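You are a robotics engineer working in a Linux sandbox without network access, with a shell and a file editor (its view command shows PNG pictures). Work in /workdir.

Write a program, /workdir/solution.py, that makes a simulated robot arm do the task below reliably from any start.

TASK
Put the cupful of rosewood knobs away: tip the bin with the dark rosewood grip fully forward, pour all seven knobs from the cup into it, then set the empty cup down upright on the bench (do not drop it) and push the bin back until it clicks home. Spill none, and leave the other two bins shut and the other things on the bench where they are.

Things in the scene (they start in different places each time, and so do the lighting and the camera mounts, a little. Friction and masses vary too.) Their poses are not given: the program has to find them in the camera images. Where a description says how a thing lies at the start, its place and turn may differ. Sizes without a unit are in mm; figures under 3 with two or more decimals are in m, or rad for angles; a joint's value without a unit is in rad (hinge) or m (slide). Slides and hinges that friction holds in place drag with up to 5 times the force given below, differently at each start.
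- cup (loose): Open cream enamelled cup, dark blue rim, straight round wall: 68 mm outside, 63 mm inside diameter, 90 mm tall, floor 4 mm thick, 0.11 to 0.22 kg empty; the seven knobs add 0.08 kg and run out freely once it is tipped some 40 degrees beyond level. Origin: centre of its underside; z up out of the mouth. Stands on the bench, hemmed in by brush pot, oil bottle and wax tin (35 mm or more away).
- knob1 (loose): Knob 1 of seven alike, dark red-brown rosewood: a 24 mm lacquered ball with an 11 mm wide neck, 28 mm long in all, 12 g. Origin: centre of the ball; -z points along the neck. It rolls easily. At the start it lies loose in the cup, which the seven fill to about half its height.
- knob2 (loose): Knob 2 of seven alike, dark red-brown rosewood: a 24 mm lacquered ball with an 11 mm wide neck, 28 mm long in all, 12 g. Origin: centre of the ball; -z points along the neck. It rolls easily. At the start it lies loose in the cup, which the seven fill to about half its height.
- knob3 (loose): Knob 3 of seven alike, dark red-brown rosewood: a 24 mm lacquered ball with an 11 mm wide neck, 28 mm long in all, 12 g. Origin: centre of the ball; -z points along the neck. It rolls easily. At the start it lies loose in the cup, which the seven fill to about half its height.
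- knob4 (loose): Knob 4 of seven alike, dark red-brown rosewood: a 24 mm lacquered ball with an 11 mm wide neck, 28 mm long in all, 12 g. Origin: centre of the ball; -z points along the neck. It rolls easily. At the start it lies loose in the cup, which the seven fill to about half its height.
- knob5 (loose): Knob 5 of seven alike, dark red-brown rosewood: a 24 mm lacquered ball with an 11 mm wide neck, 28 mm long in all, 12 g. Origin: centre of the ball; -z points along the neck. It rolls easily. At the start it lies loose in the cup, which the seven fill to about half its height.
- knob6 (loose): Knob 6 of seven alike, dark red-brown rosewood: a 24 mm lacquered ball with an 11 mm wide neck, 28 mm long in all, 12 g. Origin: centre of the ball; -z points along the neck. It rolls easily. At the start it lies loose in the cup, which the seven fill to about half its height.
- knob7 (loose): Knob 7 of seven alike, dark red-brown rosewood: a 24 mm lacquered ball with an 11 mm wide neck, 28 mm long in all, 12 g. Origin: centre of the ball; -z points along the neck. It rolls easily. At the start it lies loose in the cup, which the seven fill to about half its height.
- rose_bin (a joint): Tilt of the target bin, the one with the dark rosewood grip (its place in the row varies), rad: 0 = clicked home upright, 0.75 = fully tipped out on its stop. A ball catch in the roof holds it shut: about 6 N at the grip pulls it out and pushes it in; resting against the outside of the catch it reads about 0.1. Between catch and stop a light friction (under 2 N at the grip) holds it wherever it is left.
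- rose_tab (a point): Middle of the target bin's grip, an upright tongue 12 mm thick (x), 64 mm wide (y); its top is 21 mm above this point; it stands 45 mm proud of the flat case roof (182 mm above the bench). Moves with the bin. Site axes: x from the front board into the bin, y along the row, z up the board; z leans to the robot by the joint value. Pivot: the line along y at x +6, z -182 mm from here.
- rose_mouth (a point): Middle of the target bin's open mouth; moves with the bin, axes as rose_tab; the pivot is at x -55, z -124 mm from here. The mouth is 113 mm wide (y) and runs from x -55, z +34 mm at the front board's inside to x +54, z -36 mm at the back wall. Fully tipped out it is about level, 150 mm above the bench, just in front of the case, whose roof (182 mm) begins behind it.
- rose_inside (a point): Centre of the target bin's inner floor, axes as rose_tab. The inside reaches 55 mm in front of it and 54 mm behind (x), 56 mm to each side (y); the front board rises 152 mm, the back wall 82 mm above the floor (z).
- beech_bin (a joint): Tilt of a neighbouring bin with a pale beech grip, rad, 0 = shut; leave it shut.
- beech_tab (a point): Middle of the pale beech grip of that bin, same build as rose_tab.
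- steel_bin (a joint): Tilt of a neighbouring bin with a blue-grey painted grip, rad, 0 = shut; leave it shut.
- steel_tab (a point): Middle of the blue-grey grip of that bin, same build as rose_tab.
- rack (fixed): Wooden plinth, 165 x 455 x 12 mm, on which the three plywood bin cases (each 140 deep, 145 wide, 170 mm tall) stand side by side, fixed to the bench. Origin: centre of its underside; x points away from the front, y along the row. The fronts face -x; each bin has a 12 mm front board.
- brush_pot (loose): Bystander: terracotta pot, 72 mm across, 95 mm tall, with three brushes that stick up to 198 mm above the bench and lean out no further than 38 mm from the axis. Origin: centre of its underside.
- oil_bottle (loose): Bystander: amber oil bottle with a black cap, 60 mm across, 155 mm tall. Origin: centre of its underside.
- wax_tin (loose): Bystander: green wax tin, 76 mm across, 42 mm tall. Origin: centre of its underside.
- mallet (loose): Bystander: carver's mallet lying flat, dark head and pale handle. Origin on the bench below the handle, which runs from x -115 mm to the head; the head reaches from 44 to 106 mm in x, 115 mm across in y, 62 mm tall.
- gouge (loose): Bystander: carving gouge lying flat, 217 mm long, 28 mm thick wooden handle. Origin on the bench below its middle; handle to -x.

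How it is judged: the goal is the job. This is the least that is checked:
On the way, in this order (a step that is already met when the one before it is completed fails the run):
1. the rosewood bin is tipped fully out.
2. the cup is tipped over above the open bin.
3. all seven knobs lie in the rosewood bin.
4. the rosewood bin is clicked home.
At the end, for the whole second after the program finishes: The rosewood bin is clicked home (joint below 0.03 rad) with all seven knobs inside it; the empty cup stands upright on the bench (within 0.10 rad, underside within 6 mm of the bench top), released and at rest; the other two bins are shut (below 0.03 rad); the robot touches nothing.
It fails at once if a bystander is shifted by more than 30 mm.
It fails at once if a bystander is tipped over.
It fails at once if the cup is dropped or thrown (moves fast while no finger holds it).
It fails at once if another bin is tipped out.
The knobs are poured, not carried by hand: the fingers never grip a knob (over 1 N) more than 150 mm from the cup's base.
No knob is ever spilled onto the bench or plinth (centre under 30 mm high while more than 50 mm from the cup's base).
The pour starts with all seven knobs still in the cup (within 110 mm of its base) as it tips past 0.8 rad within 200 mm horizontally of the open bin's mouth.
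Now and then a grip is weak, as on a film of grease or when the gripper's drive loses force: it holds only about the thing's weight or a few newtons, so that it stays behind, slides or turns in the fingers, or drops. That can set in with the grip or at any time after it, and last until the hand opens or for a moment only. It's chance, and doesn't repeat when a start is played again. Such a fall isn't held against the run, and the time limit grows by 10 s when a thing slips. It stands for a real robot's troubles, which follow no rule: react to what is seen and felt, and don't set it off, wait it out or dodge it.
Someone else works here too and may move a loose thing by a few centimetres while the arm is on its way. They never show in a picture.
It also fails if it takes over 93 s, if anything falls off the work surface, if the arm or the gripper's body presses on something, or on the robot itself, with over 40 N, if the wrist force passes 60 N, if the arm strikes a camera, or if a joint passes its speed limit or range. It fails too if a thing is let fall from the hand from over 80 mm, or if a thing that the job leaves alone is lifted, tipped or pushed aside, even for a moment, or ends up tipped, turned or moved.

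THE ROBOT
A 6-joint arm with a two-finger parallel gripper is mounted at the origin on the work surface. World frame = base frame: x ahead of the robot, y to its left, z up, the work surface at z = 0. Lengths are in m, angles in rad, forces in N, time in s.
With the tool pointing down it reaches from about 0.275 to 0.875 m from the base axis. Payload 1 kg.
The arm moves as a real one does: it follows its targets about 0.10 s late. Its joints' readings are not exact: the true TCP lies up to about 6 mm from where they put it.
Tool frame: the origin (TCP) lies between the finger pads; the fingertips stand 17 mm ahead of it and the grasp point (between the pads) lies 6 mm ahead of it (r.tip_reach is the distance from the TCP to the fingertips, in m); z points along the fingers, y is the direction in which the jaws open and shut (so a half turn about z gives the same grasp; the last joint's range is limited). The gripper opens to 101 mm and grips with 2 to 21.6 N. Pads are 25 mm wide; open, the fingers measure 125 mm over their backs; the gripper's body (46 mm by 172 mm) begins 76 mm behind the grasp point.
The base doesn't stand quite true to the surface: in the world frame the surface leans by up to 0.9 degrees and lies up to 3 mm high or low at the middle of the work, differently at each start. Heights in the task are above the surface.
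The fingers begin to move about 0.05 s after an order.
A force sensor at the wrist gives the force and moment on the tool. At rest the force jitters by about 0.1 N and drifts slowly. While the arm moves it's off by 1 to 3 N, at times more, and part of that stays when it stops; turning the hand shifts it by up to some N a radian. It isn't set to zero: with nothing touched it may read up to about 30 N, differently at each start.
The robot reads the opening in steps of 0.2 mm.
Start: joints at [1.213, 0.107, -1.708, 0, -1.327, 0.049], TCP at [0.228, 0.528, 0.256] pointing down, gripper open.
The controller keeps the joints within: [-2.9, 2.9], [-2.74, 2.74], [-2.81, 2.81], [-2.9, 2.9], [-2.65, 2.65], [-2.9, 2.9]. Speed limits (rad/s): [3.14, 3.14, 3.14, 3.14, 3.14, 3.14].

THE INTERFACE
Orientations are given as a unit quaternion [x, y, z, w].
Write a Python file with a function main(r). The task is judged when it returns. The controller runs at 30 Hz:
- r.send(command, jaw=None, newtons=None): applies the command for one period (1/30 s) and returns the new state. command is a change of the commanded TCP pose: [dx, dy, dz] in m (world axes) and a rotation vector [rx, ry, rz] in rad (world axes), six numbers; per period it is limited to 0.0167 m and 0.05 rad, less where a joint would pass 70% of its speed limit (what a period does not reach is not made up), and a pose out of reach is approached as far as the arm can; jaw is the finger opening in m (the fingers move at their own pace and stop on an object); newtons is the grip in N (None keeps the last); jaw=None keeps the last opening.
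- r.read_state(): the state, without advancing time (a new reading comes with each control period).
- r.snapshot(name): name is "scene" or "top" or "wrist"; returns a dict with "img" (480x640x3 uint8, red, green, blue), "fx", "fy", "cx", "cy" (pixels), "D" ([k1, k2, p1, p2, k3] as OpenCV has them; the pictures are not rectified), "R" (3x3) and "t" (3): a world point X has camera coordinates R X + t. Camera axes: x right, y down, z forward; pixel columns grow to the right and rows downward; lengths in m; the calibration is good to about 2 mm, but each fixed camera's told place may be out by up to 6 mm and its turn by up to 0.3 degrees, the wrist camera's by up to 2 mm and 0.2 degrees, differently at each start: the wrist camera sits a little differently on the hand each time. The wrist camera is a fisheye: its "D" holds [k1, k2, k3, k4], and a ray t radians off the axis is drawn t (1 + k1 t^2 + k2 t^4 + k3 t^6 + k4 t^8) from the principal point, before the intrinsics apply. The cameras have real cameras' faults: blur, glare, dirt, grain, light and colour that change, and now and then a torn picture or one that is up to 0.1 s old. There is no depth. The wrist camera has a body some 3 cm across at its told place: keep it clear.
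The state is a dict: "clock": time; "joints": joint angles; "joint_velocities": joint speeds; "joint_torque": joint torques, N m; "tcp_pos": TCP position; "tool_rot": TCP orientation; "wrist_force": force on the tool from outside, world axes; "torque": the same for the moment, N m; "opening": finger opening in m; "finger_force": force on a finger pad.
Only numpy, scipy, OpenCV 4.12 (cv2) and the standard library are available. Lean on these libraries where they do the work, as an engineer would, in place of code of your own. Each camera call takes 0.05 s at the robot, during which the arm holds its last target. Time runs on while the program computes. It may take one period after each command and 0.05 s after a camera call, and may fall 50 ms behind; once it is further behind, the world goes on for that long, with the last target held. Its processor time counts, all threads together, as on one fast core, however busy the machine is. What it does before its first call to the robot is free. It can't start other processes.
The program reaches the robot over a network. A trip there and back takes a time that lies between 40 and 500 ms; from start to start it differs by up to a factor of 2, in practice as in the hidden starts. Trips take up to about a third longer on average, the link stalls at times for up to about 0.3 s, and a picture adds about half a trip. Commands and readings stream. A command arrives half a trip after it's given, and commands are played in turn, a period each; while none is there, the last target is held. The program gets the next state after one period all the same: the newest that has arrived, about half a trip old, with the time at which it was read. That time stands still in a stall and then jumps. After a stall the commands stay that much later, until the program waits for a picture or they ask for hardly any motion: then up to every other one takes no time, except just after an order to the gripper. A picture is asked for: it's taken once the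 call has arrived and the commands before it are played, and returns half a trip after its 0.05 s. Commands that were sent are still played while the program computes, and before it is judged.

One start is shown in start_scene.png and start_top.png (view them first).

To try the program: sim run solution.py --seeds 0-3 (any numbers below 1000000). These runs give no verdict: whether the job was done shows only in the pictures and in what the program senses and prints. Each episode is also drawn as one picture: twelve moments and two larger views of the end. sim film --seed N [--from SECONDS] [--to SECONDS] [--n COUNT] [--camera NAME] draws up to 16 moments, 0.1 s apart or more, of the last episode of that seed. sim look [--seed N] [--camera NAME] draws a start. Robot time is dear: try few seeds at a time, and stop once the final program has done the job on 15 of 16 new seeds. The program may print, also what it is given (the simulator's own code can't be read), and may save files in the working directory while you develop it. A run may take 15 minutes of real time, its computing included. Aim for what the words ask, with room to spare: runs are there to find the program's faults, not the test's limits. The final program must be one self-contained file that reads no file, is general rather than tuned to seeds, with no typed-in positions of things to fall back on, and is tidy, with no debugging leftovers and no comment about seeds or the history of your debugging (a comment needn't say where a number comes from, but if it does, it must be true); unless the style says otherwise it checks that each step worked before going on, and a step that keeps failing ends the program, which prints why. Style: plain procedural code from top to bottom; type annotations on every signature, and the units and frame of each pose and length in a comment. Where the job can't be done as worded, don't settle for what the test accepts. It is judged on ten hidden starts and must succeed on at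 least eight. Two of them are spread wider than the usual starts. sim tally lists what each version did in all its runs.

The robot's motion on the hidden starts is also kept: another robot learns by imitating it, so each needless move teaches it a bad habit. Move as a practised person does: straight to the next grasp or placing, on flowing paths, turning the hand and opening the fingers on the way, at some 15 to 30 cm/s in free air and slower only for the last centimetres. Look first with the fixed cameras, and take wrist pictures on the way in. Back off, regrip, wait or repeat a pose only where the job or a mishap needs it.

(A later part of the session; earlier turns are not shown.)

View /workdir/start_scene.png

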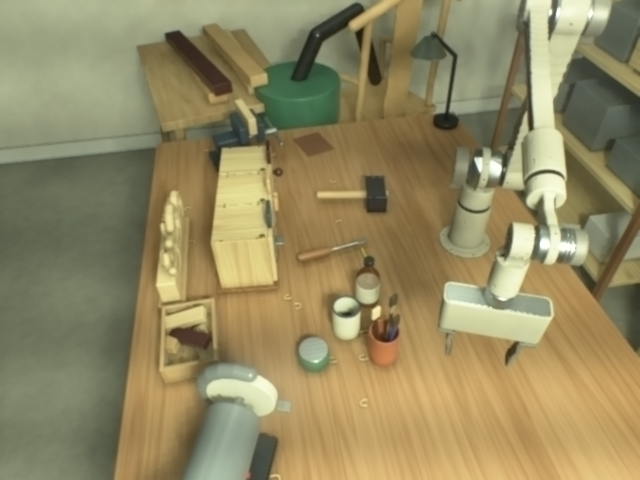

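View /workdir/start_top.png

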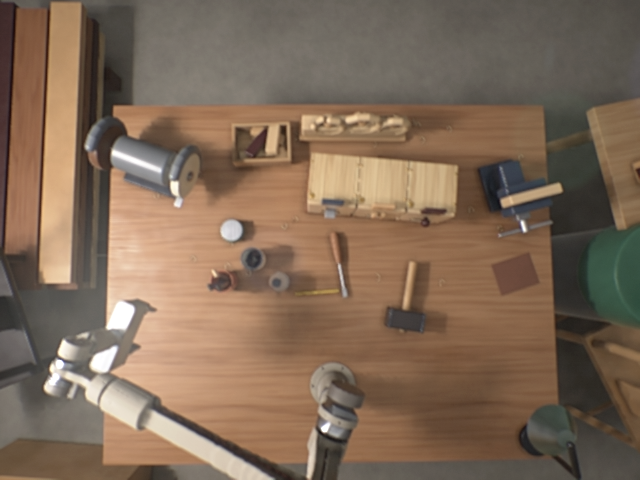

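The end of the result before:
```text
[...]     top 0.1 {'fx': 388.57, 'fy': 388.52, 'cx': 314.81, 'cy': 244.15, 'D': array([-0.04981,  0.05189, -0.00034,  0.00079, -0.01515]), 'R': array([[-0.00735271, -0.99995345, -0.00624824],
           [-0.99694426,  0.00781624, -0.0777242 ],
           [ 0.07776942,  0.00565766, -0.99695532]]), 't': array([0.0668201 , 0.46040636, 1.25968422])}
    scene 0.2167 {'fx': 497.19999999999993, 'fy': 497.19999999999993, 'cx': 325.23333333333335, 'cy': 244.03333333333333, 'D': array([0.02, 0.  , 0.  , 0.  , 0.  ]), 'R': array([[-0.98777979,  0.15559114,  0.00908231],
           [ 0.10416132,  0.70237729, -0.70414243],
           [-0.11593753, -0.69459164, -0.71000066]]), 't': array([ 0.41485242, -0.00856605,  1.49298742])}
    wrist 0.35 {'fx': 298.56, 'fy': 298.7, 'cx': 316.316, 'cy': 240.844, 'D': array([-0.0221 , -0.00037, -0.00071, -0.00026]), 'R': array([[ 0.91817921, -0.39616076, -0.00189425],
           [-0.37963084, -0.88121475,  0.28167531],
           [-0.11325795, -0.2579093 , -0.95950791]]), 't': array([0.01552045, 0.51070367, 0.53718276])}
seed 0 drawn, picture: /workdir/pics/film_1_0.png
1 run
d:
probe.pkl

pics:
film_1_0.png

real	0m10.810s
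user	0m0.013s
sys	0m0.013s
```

```bash
cd /workdir; cat > a.py <<'E'
import pickle,numpy as np,cv2
from scipy.spatial.transform import Rotation as Ro
np.set_printoptions(precision=4,suppress=True,linewidth=170)
o=pickle.load(open('d/probe.pkl','rb'))
im=np.vstack([np.hstack([o['wrist']['img'],o['wrist2']['img']]),np.hstack([o['scene2']['img'],o['top2']['img']])]);cv2.imwrite('v.png',im[...,::-1])
for c,s in o['log'][::5]: print(s['clock'],s['joints'],s['tcp_pos'],s['wrist_force'],s['joint_torque'])
for w,s in ((o['wrist'],o['s']),(o['wrist2'],o['s2'])):
    Rt=Ro.from_quat(s['tool_rot']).as_matrix(); C=-w['R'].T@w['t']
    print(Rt);print(Rt.T@(C-s['tcp_pos']));print(Rt.T@w['R'].T)
for n in('top','scene'):print(-o[n]['R'].T@o[n]['t'])
E
python3 a.py
```

View /workdir/v.png

View /workdir/pics/film_1_0.png

```text
0.375 [ 1.2131  0.1164 -1.7218  0.0027 -1.3265  0.049 ] [0.2247 0.5227 0.2424] [  4.3996   9.3147 -15.1364] [ -0.0393 -16.5772  13.515   -0.6045  -0.1215  -0.0085]
0.55 [ 1.2129  0.1136 -1.7146  0.003  -1.3434  0.0134] [0.2241 0.5212 0.2479] [  4.4113   9.2171 -17.8017] [ -0.033  -20.4795  17.0329  -0.7791  -0.1804  -0.0294]
0.7083 [ 1.213   0.0993 -1.6805  0.0023 -1.3827 -0.0733] [0.2252 0.5238 0.2742] [  3.6163   9.0408 -15.1926] [ -0.041  -16.6848  14.3258  -0.6689  -0.2005  -0.034 ]
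0.8833 [ 1.213   0.0888 -1.6452  0.0023 -1.4272 -0.1716] [0.2255 0.5245 0.2993] [  3.799    9.1654 -15.7034] [ -0.0334 -16.5588  14.5141  -0.6683  -0.2701  -0.0268]
1.05 [ 1.213   0.0826 -1.6097  0.0025 -1.4717 -0.2681] [0.2254 0.5244 0.322 ] [  3.9028   9.2989 -15.74  ] [ -0.0449 -17.4828  15.2291  -0.6739  -0.1743  -0.0292]
1.2167 [ 1.213   0.0775 -1.5682  0.0025 -1.5173 -0.3679] [0.2257 0.5251 0.3476] [  4.3561   9.4051 -16.2395] [ -0.0356 -17.0456  15.074   -0.6955  -0.1849  -0.0299]
1.375 [ 1.2052  0.0619 -1.5471  0.0121 -1.5271 -0.456 ] [0.228  0.5266 0.3676] [  2.1988  13.8592 -15.388 ] [ -5.8405 -23.1767   9.2947  -0.7707  -0.5394  -0.0184]
1.5583 [ 1.1322 -0.0292 -1.6341  0.0551 -1.4464 -0.5378] [0.2492 0.5019 0.3702] [  2.3152   9.4817 -15.2661] [ -1.8251 -14.618   13.322   -0.3718   0.3448  -0.0193]
1.7167 [ 1.0579 -0.1037 -1.7078  0.1101 -1.369  -0.6199] [0.2684 0.4822 0.3705] [  3.6394  10.0054 -15.259 ] [ -1.4218 -12.8319  13.391   -0.1723   0.4165  -0.0263]
1.8833 [ 0.9706 -0.1719 -1.7763  0.1855 -1.2977 -0.7224] [0.2882 0.462  0.3706] [  3.6999   9.0578 -15.1565] [ -1.413  -11.3271  13.5632   0.0141   0.5311  -0.028 ]
2.0583 [ 0.8683 -0.2307 -1.838   0.2849 -1.2377 -0.8491] [0.3089 0.441  0.3707] [  3.5149   9.1344 -14.6215] [-1.4256 -9.8195 13.6692  0.1812  0.5849 -0.0407]
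2.2167 [ 0.7885 -0.2828 -1.8961  0.3414 -1.1857 -0.9487] [0.3277 0.4186 0.3684] [  6.3727   8.5587 -14.9663] [  5.0419 -17.8183  13.2551   0.124    0.1157  -0.0363]
2.3917 [ 0.7892 -0.4042 -1.9926  0.2722 -1.1212 -0.9757] [0.3257 0.3883 0.3718] [  3.5785   8.4378 -14.5249] [ 1.3722 -6.9914 12.7336 -0.162   0.7425 -0.0124]
2.55 [ 0.7938 -0.5174 -2.0856  0.1954 -1.061  -0.9888] [0.3245 0.3599 0.3709] [  3.2293   9.0863 -14.8676] [ 0.6983 -5.4237 13.8516 -0.4503  0.9833 -0.0239]
2.7167 [ 0.7959 -0.6412 -2.1825  0.1132 -1.0005 -1.0008] [0.3243 0.33   0.3713] [  3.4078  10.1598 -15.6503] [ 0.5436 -2.9507 13.8462 -0.5851  1.1326 -0.0141]
2.8833 [ 0.7942 -0.7707 -2.2799  0.0331 -0.9454 -1.0154] [0.324  0.3005 0.3711] [  3.2917   8.4496 -14.815 ] [-1.0392 -0.8007 13.9627 -0.694   1.2399 -0.0335]
3.0417 [ 0.7842 -0.9004 -2.3722 -0.0355 -0.8988 -1.038 ] [0.3241 0.2724 0.3709] [  2.9876   9.1538 -14.3643] [-1.2294  0.9866 14.0974 -0.756   1.3762 -0.0107]
3.225 [ 0.792  -1.0155 -2.4491 -0.1684 -0.8948 -0.9837] [0.3268 0.2388 0.37  ] [  2.7472   7.0449 -16.4832] [ 4.6065 14.9715 19.7219 -1.2152  1.5006  0.0461]
3.3917 [ 0.8829 -0.9624 -2.4106 -0.4066 -1.0007 -0.7479] [0.3366 0.221  0.3824] [  2.8716   9.5416 -14.9984] [-0.4701  6.6125 15.809  -1.2335  0.7508  0.0178]
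3.5583 [ 0.9444 -0.8779 -2.3598 -0.5778 -1.1373 -0.5701] [0.3466 0.2012 0.3925] [  4.0923   8.2721 -16.0953] [-0.2029  5.5816 15.9504 -1.4839  0.6036  0.0338]
3.7083 [ 0.9721 -0.79   -2.3093 -0.6841 -1.2592 -0.457 ] [0.3558 0.1834 0.402 ] [  3.9064   8.6427 -15.8721] [-0.0615  4.0511 15.7098 -1.6472  0.3639  0.0309]
3.8917 [ 0.9765 -0.6751 -2.2454 -0.7761 -1.3995 -0.3581] [0.3668 0.162  0.4135] [  4.52     9.3551 -16.6778] [-1.5089  1.9979 15.3457 -1.7968  0.0712  0.0273]
4.05 [ 0.9593 -0.5734 -2.1899 -0.8359 -1.5116 -0.2953] [0.3765 0.1435 0.4233] [  4.7471   9.1789 -16.208 ] [-1.3955  0.1885 15.081  -1.8906 -0.1772  0.0305]
4.2167 [ 0.9321 -0.4849 -2.1444 -0.8779 -1.5924 -0.2548] [0.3862 0.1297 0.4297] [  7.1375   9.8437 -16.6184] [  1.13   -11.0938  14.3534  -1.7559  -0.7326   0.0296]
4.3833 [ 0.9312 -0.4843 -2.1348 -0.8855 -1.6041 -0.2509] [0.3864 0.1278 0.4368] [  4.5518   9.328  -16.2032] [-0.4071 -3.5369 13.9015 -1.7968 -0.3566  0.0347]
4.5583 [ 0.9309 -0.4846 -2.1316 -0.8869 -1.6053 -0.2507] [0.3868 0.1277 0.4389] [  5.1931   8.9278 -16.6907] [-0.5568 -3.717  14.9193 -1.8881 -0.2636  0.0222]
[[ 0.3962  0.9181 -0.0106]
 [ 0.9179 -0.3963 -0.0209]
 [-0.0234 -0.0014 -0.9997]]
[ 0.0694 -0.0143 -0.1309]
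[[ 0.0002 -0.9658 -0.2592]
 [ 1.      0.0003 -0.0004]
 [ 0.0005 -0.2592  0.9658]]
[[ 0.4623  0.676   0.5738]
 [ 0.8399 -0.1265 -0.5277]
 [-0.2842  0.726  -0.6263]]
[ 0.0696 -0.0145 -0.1315]
[[ 0.0006 -0.9662 -0.258 ]
 [ 1.      0.0007 -0.0004]
 [ 0.0006 -0.258   0.9662]]
[0.3615 0.0561 1.2921]
[0.5838 0.9785 1.0502]
```

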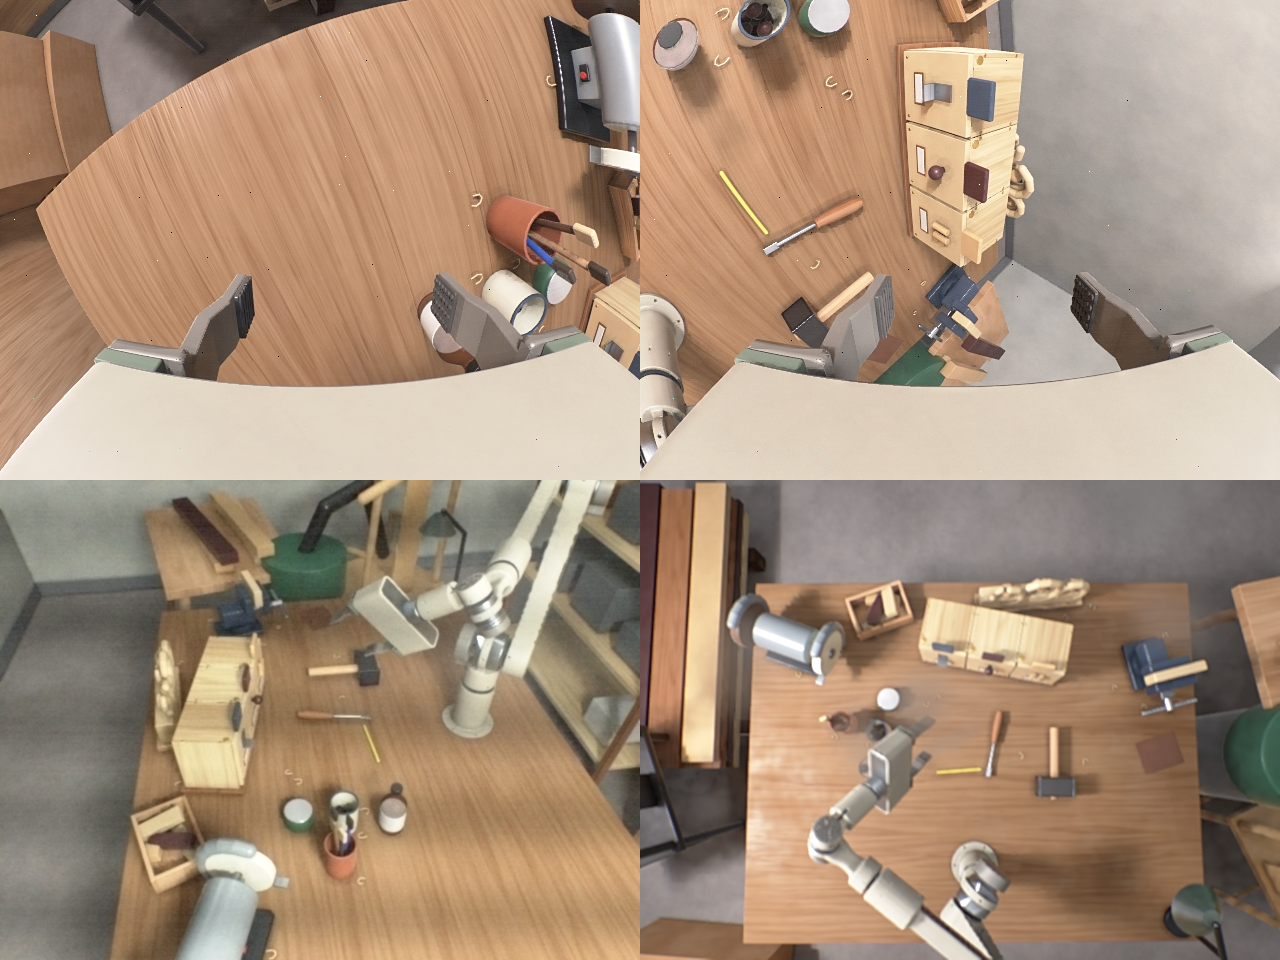

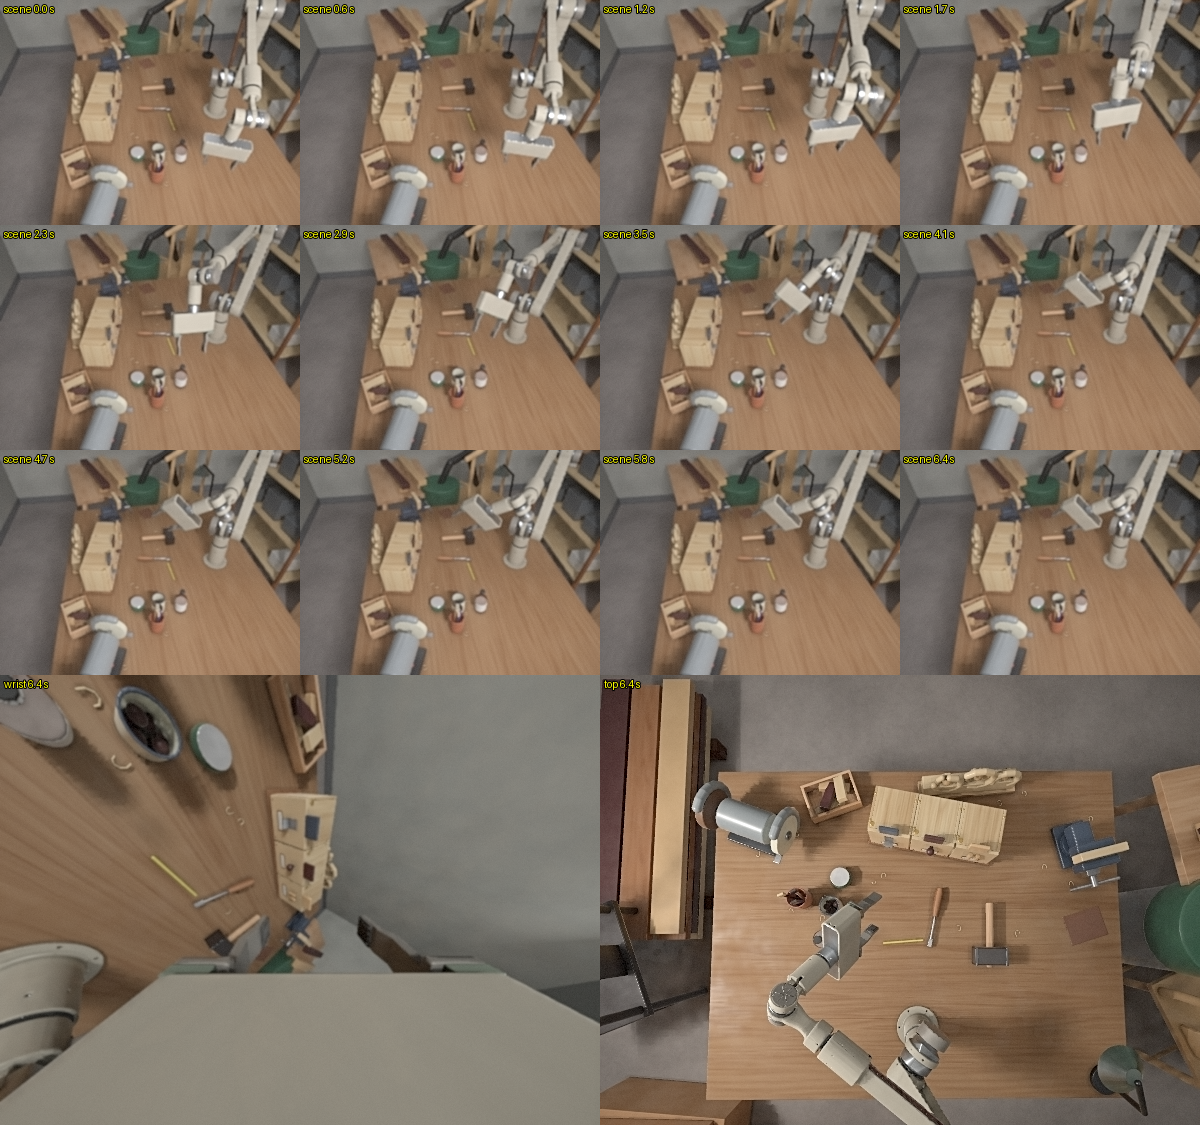

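```bash
cd /workdir; cat > snap.py <<'E'
import pickle, os, hashlib
def main(r):
    out={'s':r.read_state()}
    for n in ('top','scene','wrist'): out[n]=r.snapshot(n)
    h=hashlib.md5(out['top']['t'].tobytes()).hexdigest()[:6]
    pickle.dump(out,open(f'd/h_{h}.pkl','wb')); print('ID',h, r.read_state()['clock'],out['s']['tcp_pos'])
E
sim run snap.py --seeds 0-23 > snap.log; grep -E "^seed.*ran|ID" snap.log | paste - - 
cat > fk.py <<'E'
import pickle,numpy as np
from scipy.spatial.transform import Rotation as Ro
from scipy.optimize import least_squares
import itertools
np.set_printoptions(precision=5,suppress=True,linewidth=170)
o=pickle.load(open('d/probe.pkl','rb'))
S=[s for c,s in o['log']][::2]
Q=np.array([s['joints'] for s in S]);P=np.array([s['tcp_pos'] for s in S]);R=Ro.from_quat([s['tool_rot'] for s in S])
res=[]
for sg in itertools.product([1,-1],repeat=5):
  for pat in ('zyyzyz','zyyxyx'):
    sgn=(1,)+sg; r=Ro.identity(len(Q))
    for i in range(6): r=r*Ro.from_euler(pat[i],(sgn[i]*Q[:,i])[:,None])
    d=r.inv()*R; m=d.mean(); res.append(((m.inv()*d).magnitude().max(),pat,sgn,m.as_matrix()))
res.sort(key=lambda x:x[0])
for x in res[:3]:print(x)
_,pat,sgn,M=res[0]
r=Ro.identity(len(Q));A=[np.tile(np.eye(3),(len(Q),1,1))]
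for i in range(6): r=r*Ro.from_euler(pat[i],(sgn[i]*Q[:,i])[:,None]);A.append(r.as_matrix())
A=np.concatenate(A,2).reshape(-1,21)
x=np.linalg.lstsq(A,P.ravel(),rcond=1e-7)[0];print(x.reshape(-1,3),np.abs(A@x-P.ravel()).max())
E
python3 fk.py
```

```text
seed 0: ran (1.67 s)	    ID 2ed741 0.35 [0.22473791 0.52267342 0.24236768]
seed 1: ran (1.65 s)	    ID 32dc5e 0.325 [0.22672922 0.52816925 0.25528354]
seed 2: ran (1.85 s)	    ID 82e07a 0.5083 [0.22682478 0.52815374 0.24997766]
seed 3: ran (1.66 s)	    ID 6d104c 0.3333 [0.22699088 0.52825978 0.24998455]
seed 4: ran (1.69 s)	    ID 263349 0.3667 [0.2268085  0.52830059 0.25528463]
seed 5: ran (1.92 s)	    ID 621ff0 0.5917 [0.22467701 0.52254104 0.2423557 ]
seed 6: ran (1.74 s)	    ID 6970a8 0.4167 [0.2267316  0.52815576 0.25004488]
seed 7: ran (1.79 s)	    ID ab7048 0.45 [0.22474159 0.52252324 0.24234854]
seed 8: ran (1.75 s)	    ID cdaf23 0.425 [0.22677192 0.52813272 0.25004879]
seed 9: ran (1.64 s)	    ID 4908a1 0.3167 [0.22674023 0.5281352  0.25009364]
seed 10: ran (1.66 s)	    ID 33aa07 0.3333 [0.22467569 0.5227188  0.24802736]
seed 11: ran (1.67 s)	    ID 2fc588 0.3417 [0.22485666 0.52278503 0.24801837]
seed 12: ran (1.65 s)	    ID 82481c 0.3333 [0.22475645 0.52241854 0.24240153]
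seed 13: ran (1.67 s)	    ID e9c707 0.35 [0.22474721 0.52285747 0.24803156]
seed 14: ran (1.76 s)	    ID 80a425 0.425 [0.22474433 0.52242565 0.24239314]
seed 15: ran (1.68 s)	    ID 743d04 0.3583 [0.22689302 0.52832068 0.25528585]
seed 16: ran (1.65 s)	    ID 1359aa 0.3333 [0.22680916 0.52813319 0.25528509]
seed 17: ran (1.66 s)	    ID 971db8 0.3333 [0.22683217 0.52815451 0.24996712]
seed 18: ran (1.72 s)	    ID b92f4d 0.3917 [0.22477944 0.5224625  0.24237394]
seed 19: ran (1.8 s)	    ID 8bdc3f 0.475 [0.22694715 0.5282786  0.24997939]
seed 20: ran (1.65 s)	    ID 372f94 0.325 [0.22690667 0.52809135 0.25528965]
seed 21: ran (1.67 s)	    ID d2a283 0.35 [0.22464371 0.52265885 0.24799537]
seed 22: ran (1.73 s)	    ID 1bf865 0.4083 [0.22682995 0.52827064 0.25006575]
seed 23: ran (1.72 s)	    ID cb0e3e 0.3917 [0.22686867 0.52810821 0.2552877 ]
(np.float64(1.335807209946579e-15), 'zyyzyz', (1, 1, -1, 1, -1, 1), array([[-1., -0.,  0.],
       [ 0., -1.,  0.],
       [ 0.,  0.,  1.]]))
(np.float64(0.4536210529904344), 'zyyzyz', (1, -1, 1, -1, -1, -1), array([[ 0.99672,  0.00596, -0.08071],
       [ 0.00478, -0.99988, -0.0148 ],
       [-0.08078,  0.01437, -0.99663]]))
(np.float64(0.8973291713286079), 'zyyzyz', (1, 1, -1, 1, 1, -1), array([[ 0.93116, -0.0658 ,  0.35862],
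       [ 0.0658 , -0.93711, -0.34278],
       [ 0.35862,  0.34278, -0.86827]]))
[[ 0.       0.       0.1327 ]
 [-0.       0.00424  0.1327 ]
 [-0.       0.00424  0.40946]
 [ 0.       0.00424  0.27341]
 [ 0.      -0.02044  0.27341]
 [-0.      -0.02044  0.14257]
 [-0.       0.       0.14257]] 3.219646771412954e-15
```

```bash
cd /workdir; cat > ld.py <<'E'
import pickle,re,numpy as np,cv2
np.set_printoptions(precision=4,suppress=True,linewidth=170)
ids={}
import glob
for f in glob.glob('snap*.log'):
    t=open(f).read()
    ids.update({int(a):b for a,b in re.findall(r'seed (\d+): ran.*?ID (\w+)',t,re.S)})
def load(i): return pickle.load(open(f'd/h_{ids[i]}.pkl','rb'))
def grid(ims,n,name='v.png'):
    ims=list(ims)
    while len(ims)%n: ims.append(np.zeros_like(ims[0]))
    cv2.imwrite(name,np.vstack([np.hstack(ims[i:i+n]) for i in range(0,len(ims),n)])[...,::-1])
def lab(im,t):
    im=np.ascontiguousarray(im);cv2.putText(im,str(t),(3,14),0,.5,(255,255,0),1);return im
E
python3 -c "
from ld import *
grid([lab(load(i)['top']['img'][80:400,110:560],i) for i in range(24)],4)
grid([lab(load(i)['scene']['img'][90:450,110:560],i) for i in range(12)],4,'v2.png')
"
```

View /workdir/v.png

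View /workdir/v2.png

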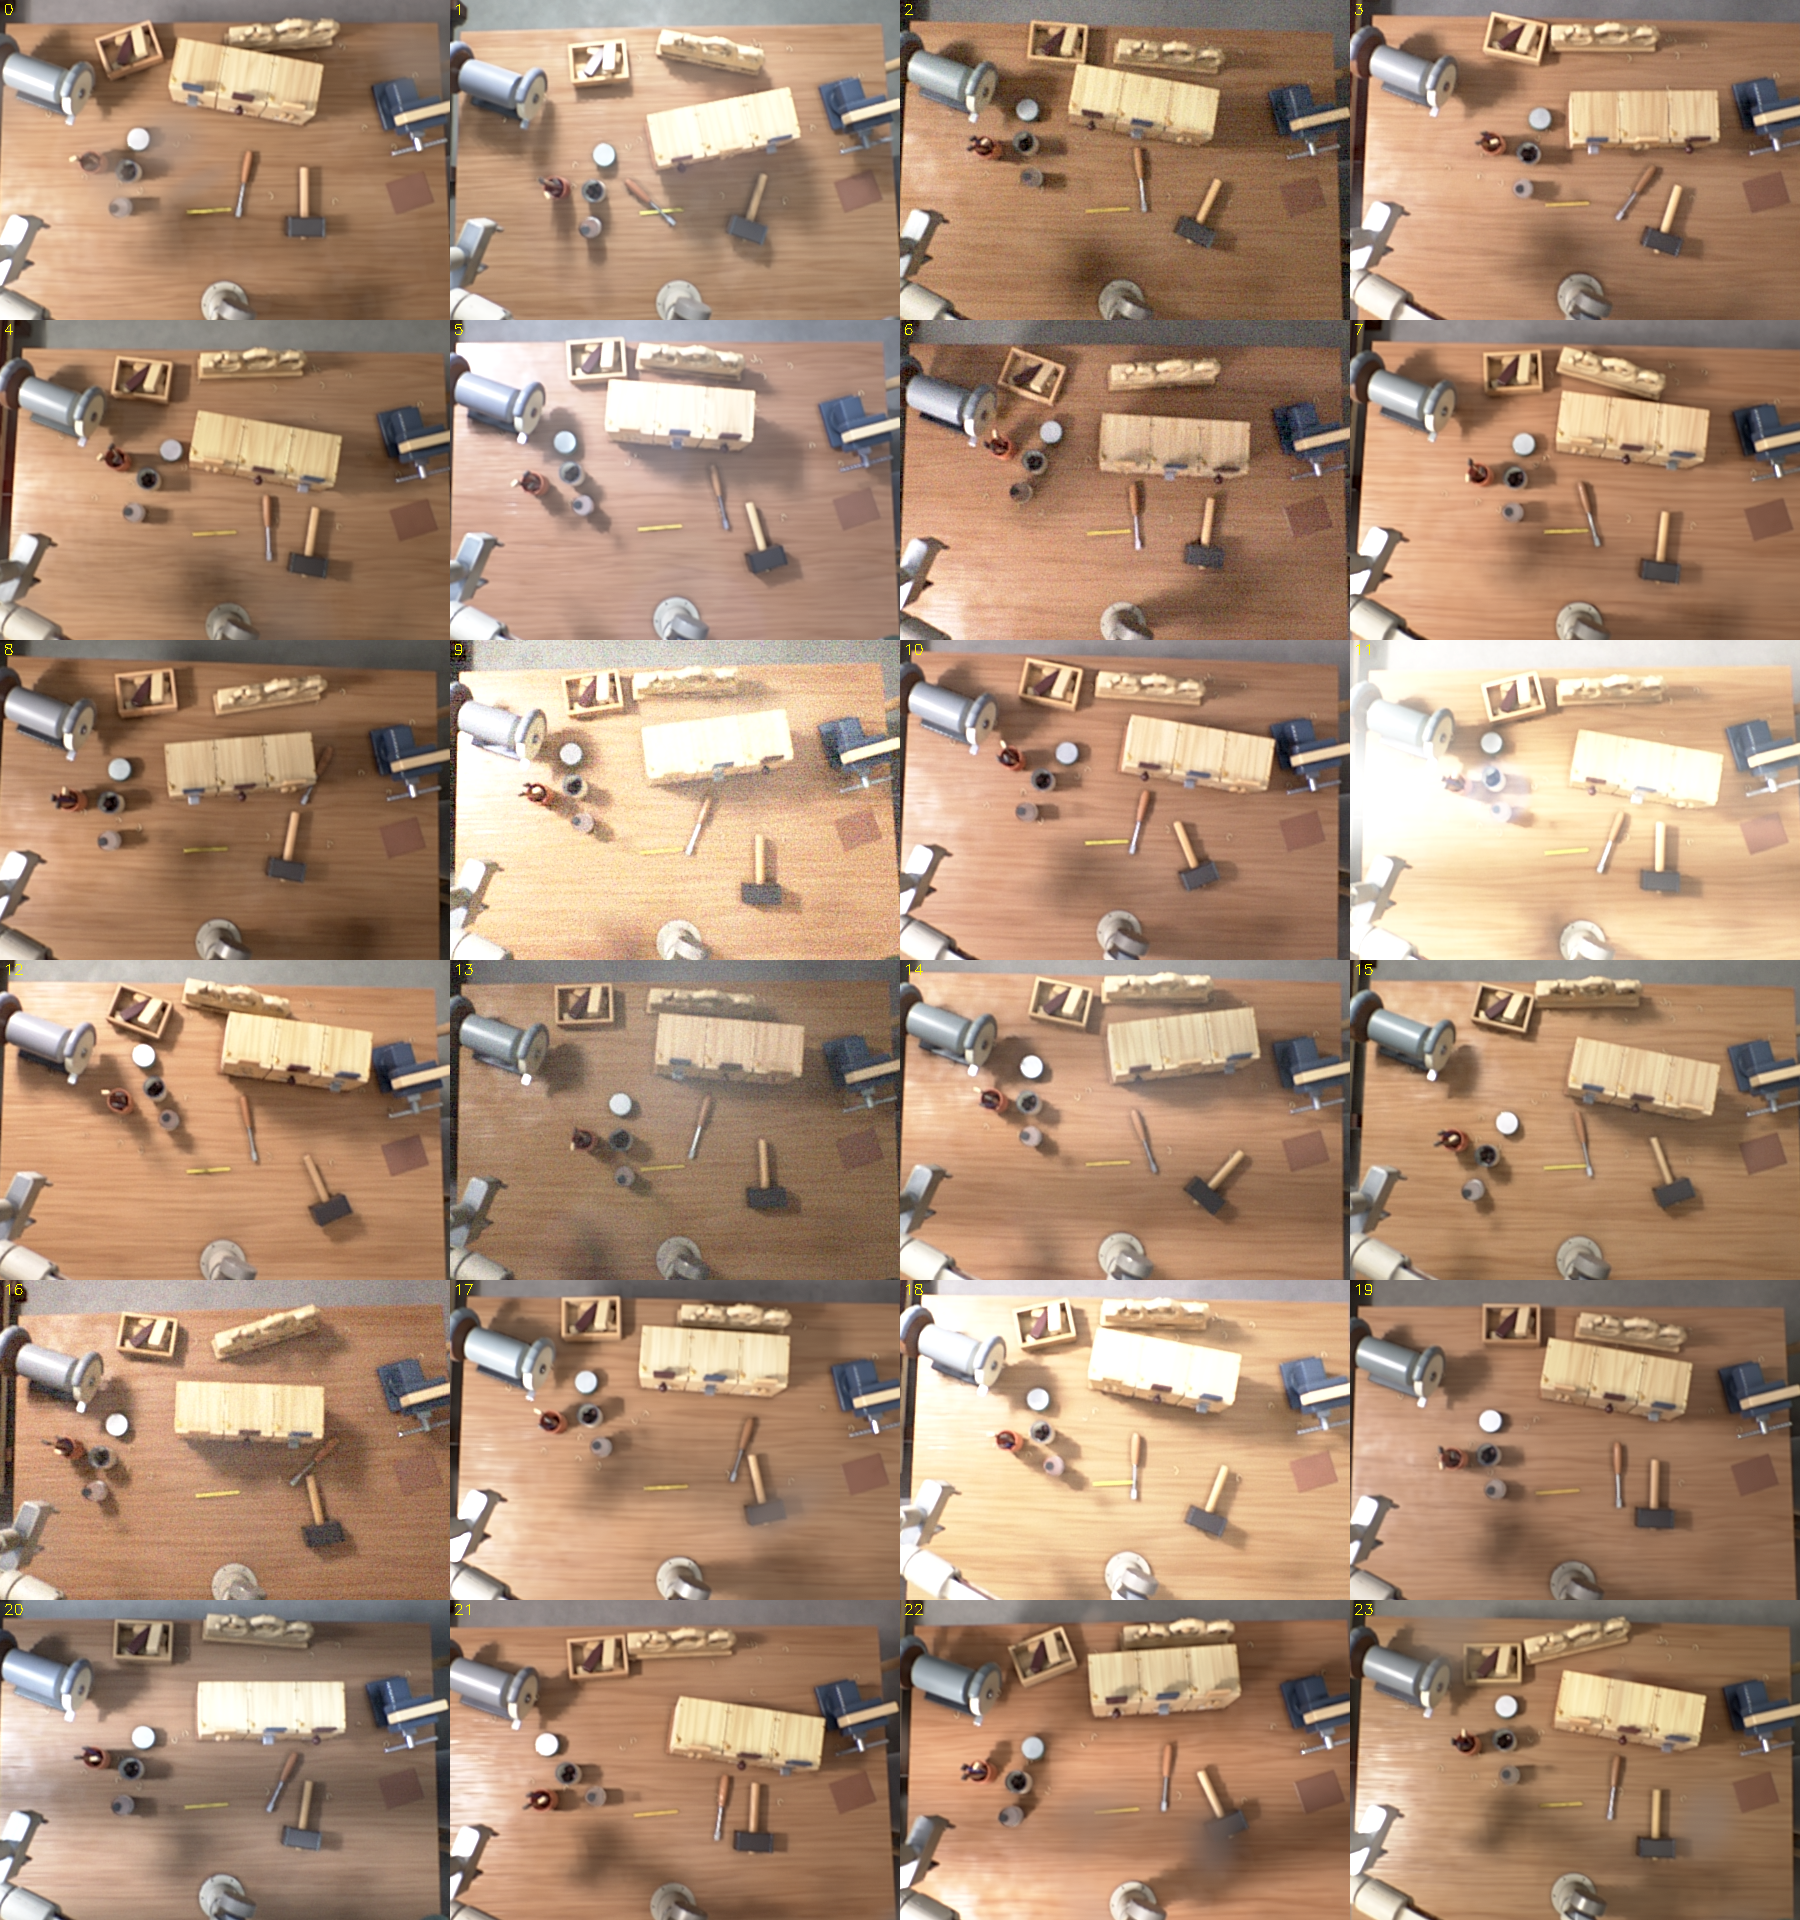

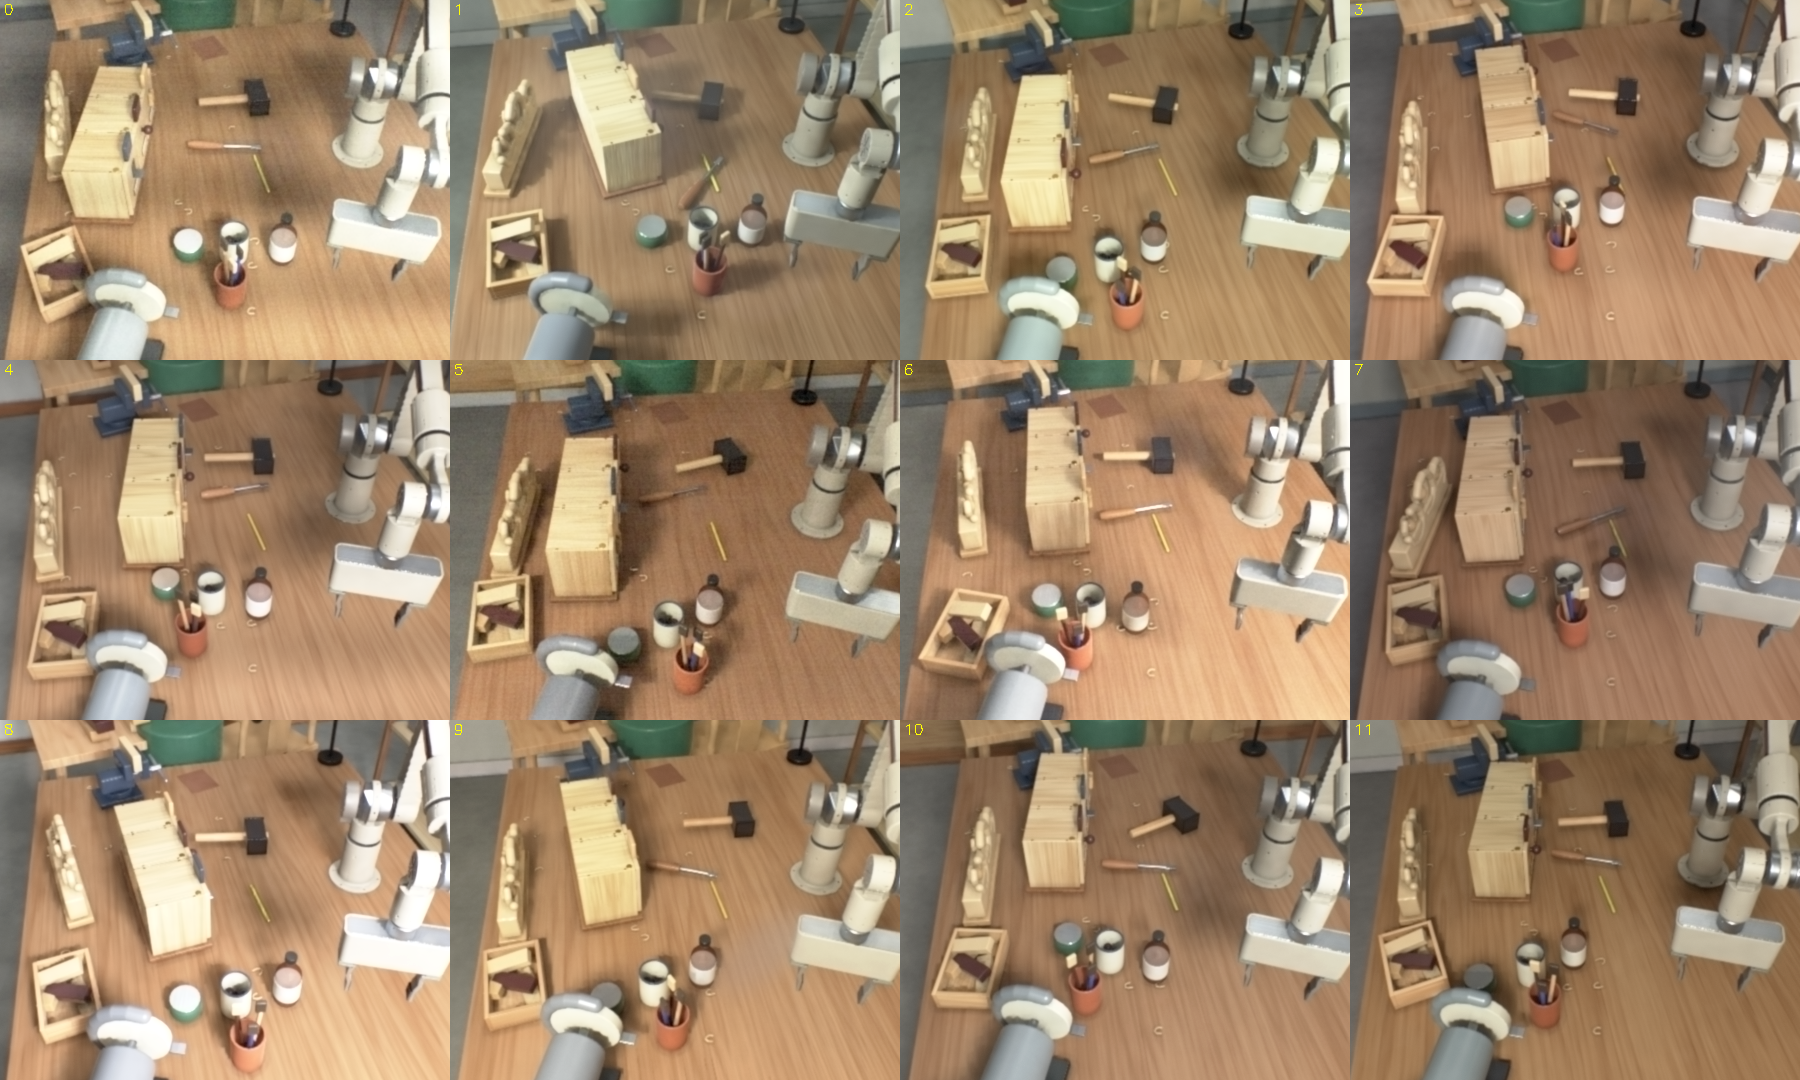

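```bash
cd /workdir; python3 -c "
from ld import *
Z=lambda im,k:cv2.resize(im,None,fx=k,fy=k,interpolation=cv2.INTER_CUBIC)
ims=[]
for i in (4,8,10):
    o=load(i);ims+=[Z(o['top']['img'][170:310,150:310],4),Z(o['scene']['img'][290:430,260:420],4),Z(o['wrist']['img'][100:380,320:640],2)]
grid(ims,3)
o=pickle.load(open('d/probe.pkl','rb'))
grid([Z(o['wrist2']['img'][30:280,200:450],3),Z(o['wrist']['img'][200:450,390:640],3)],2,'v2.png')
"; sim look --seed 4 --camera foo
```

View /workdir/v.png

View /workdir/v2.png

```text
refused: cameras: scene, top, wrist
```

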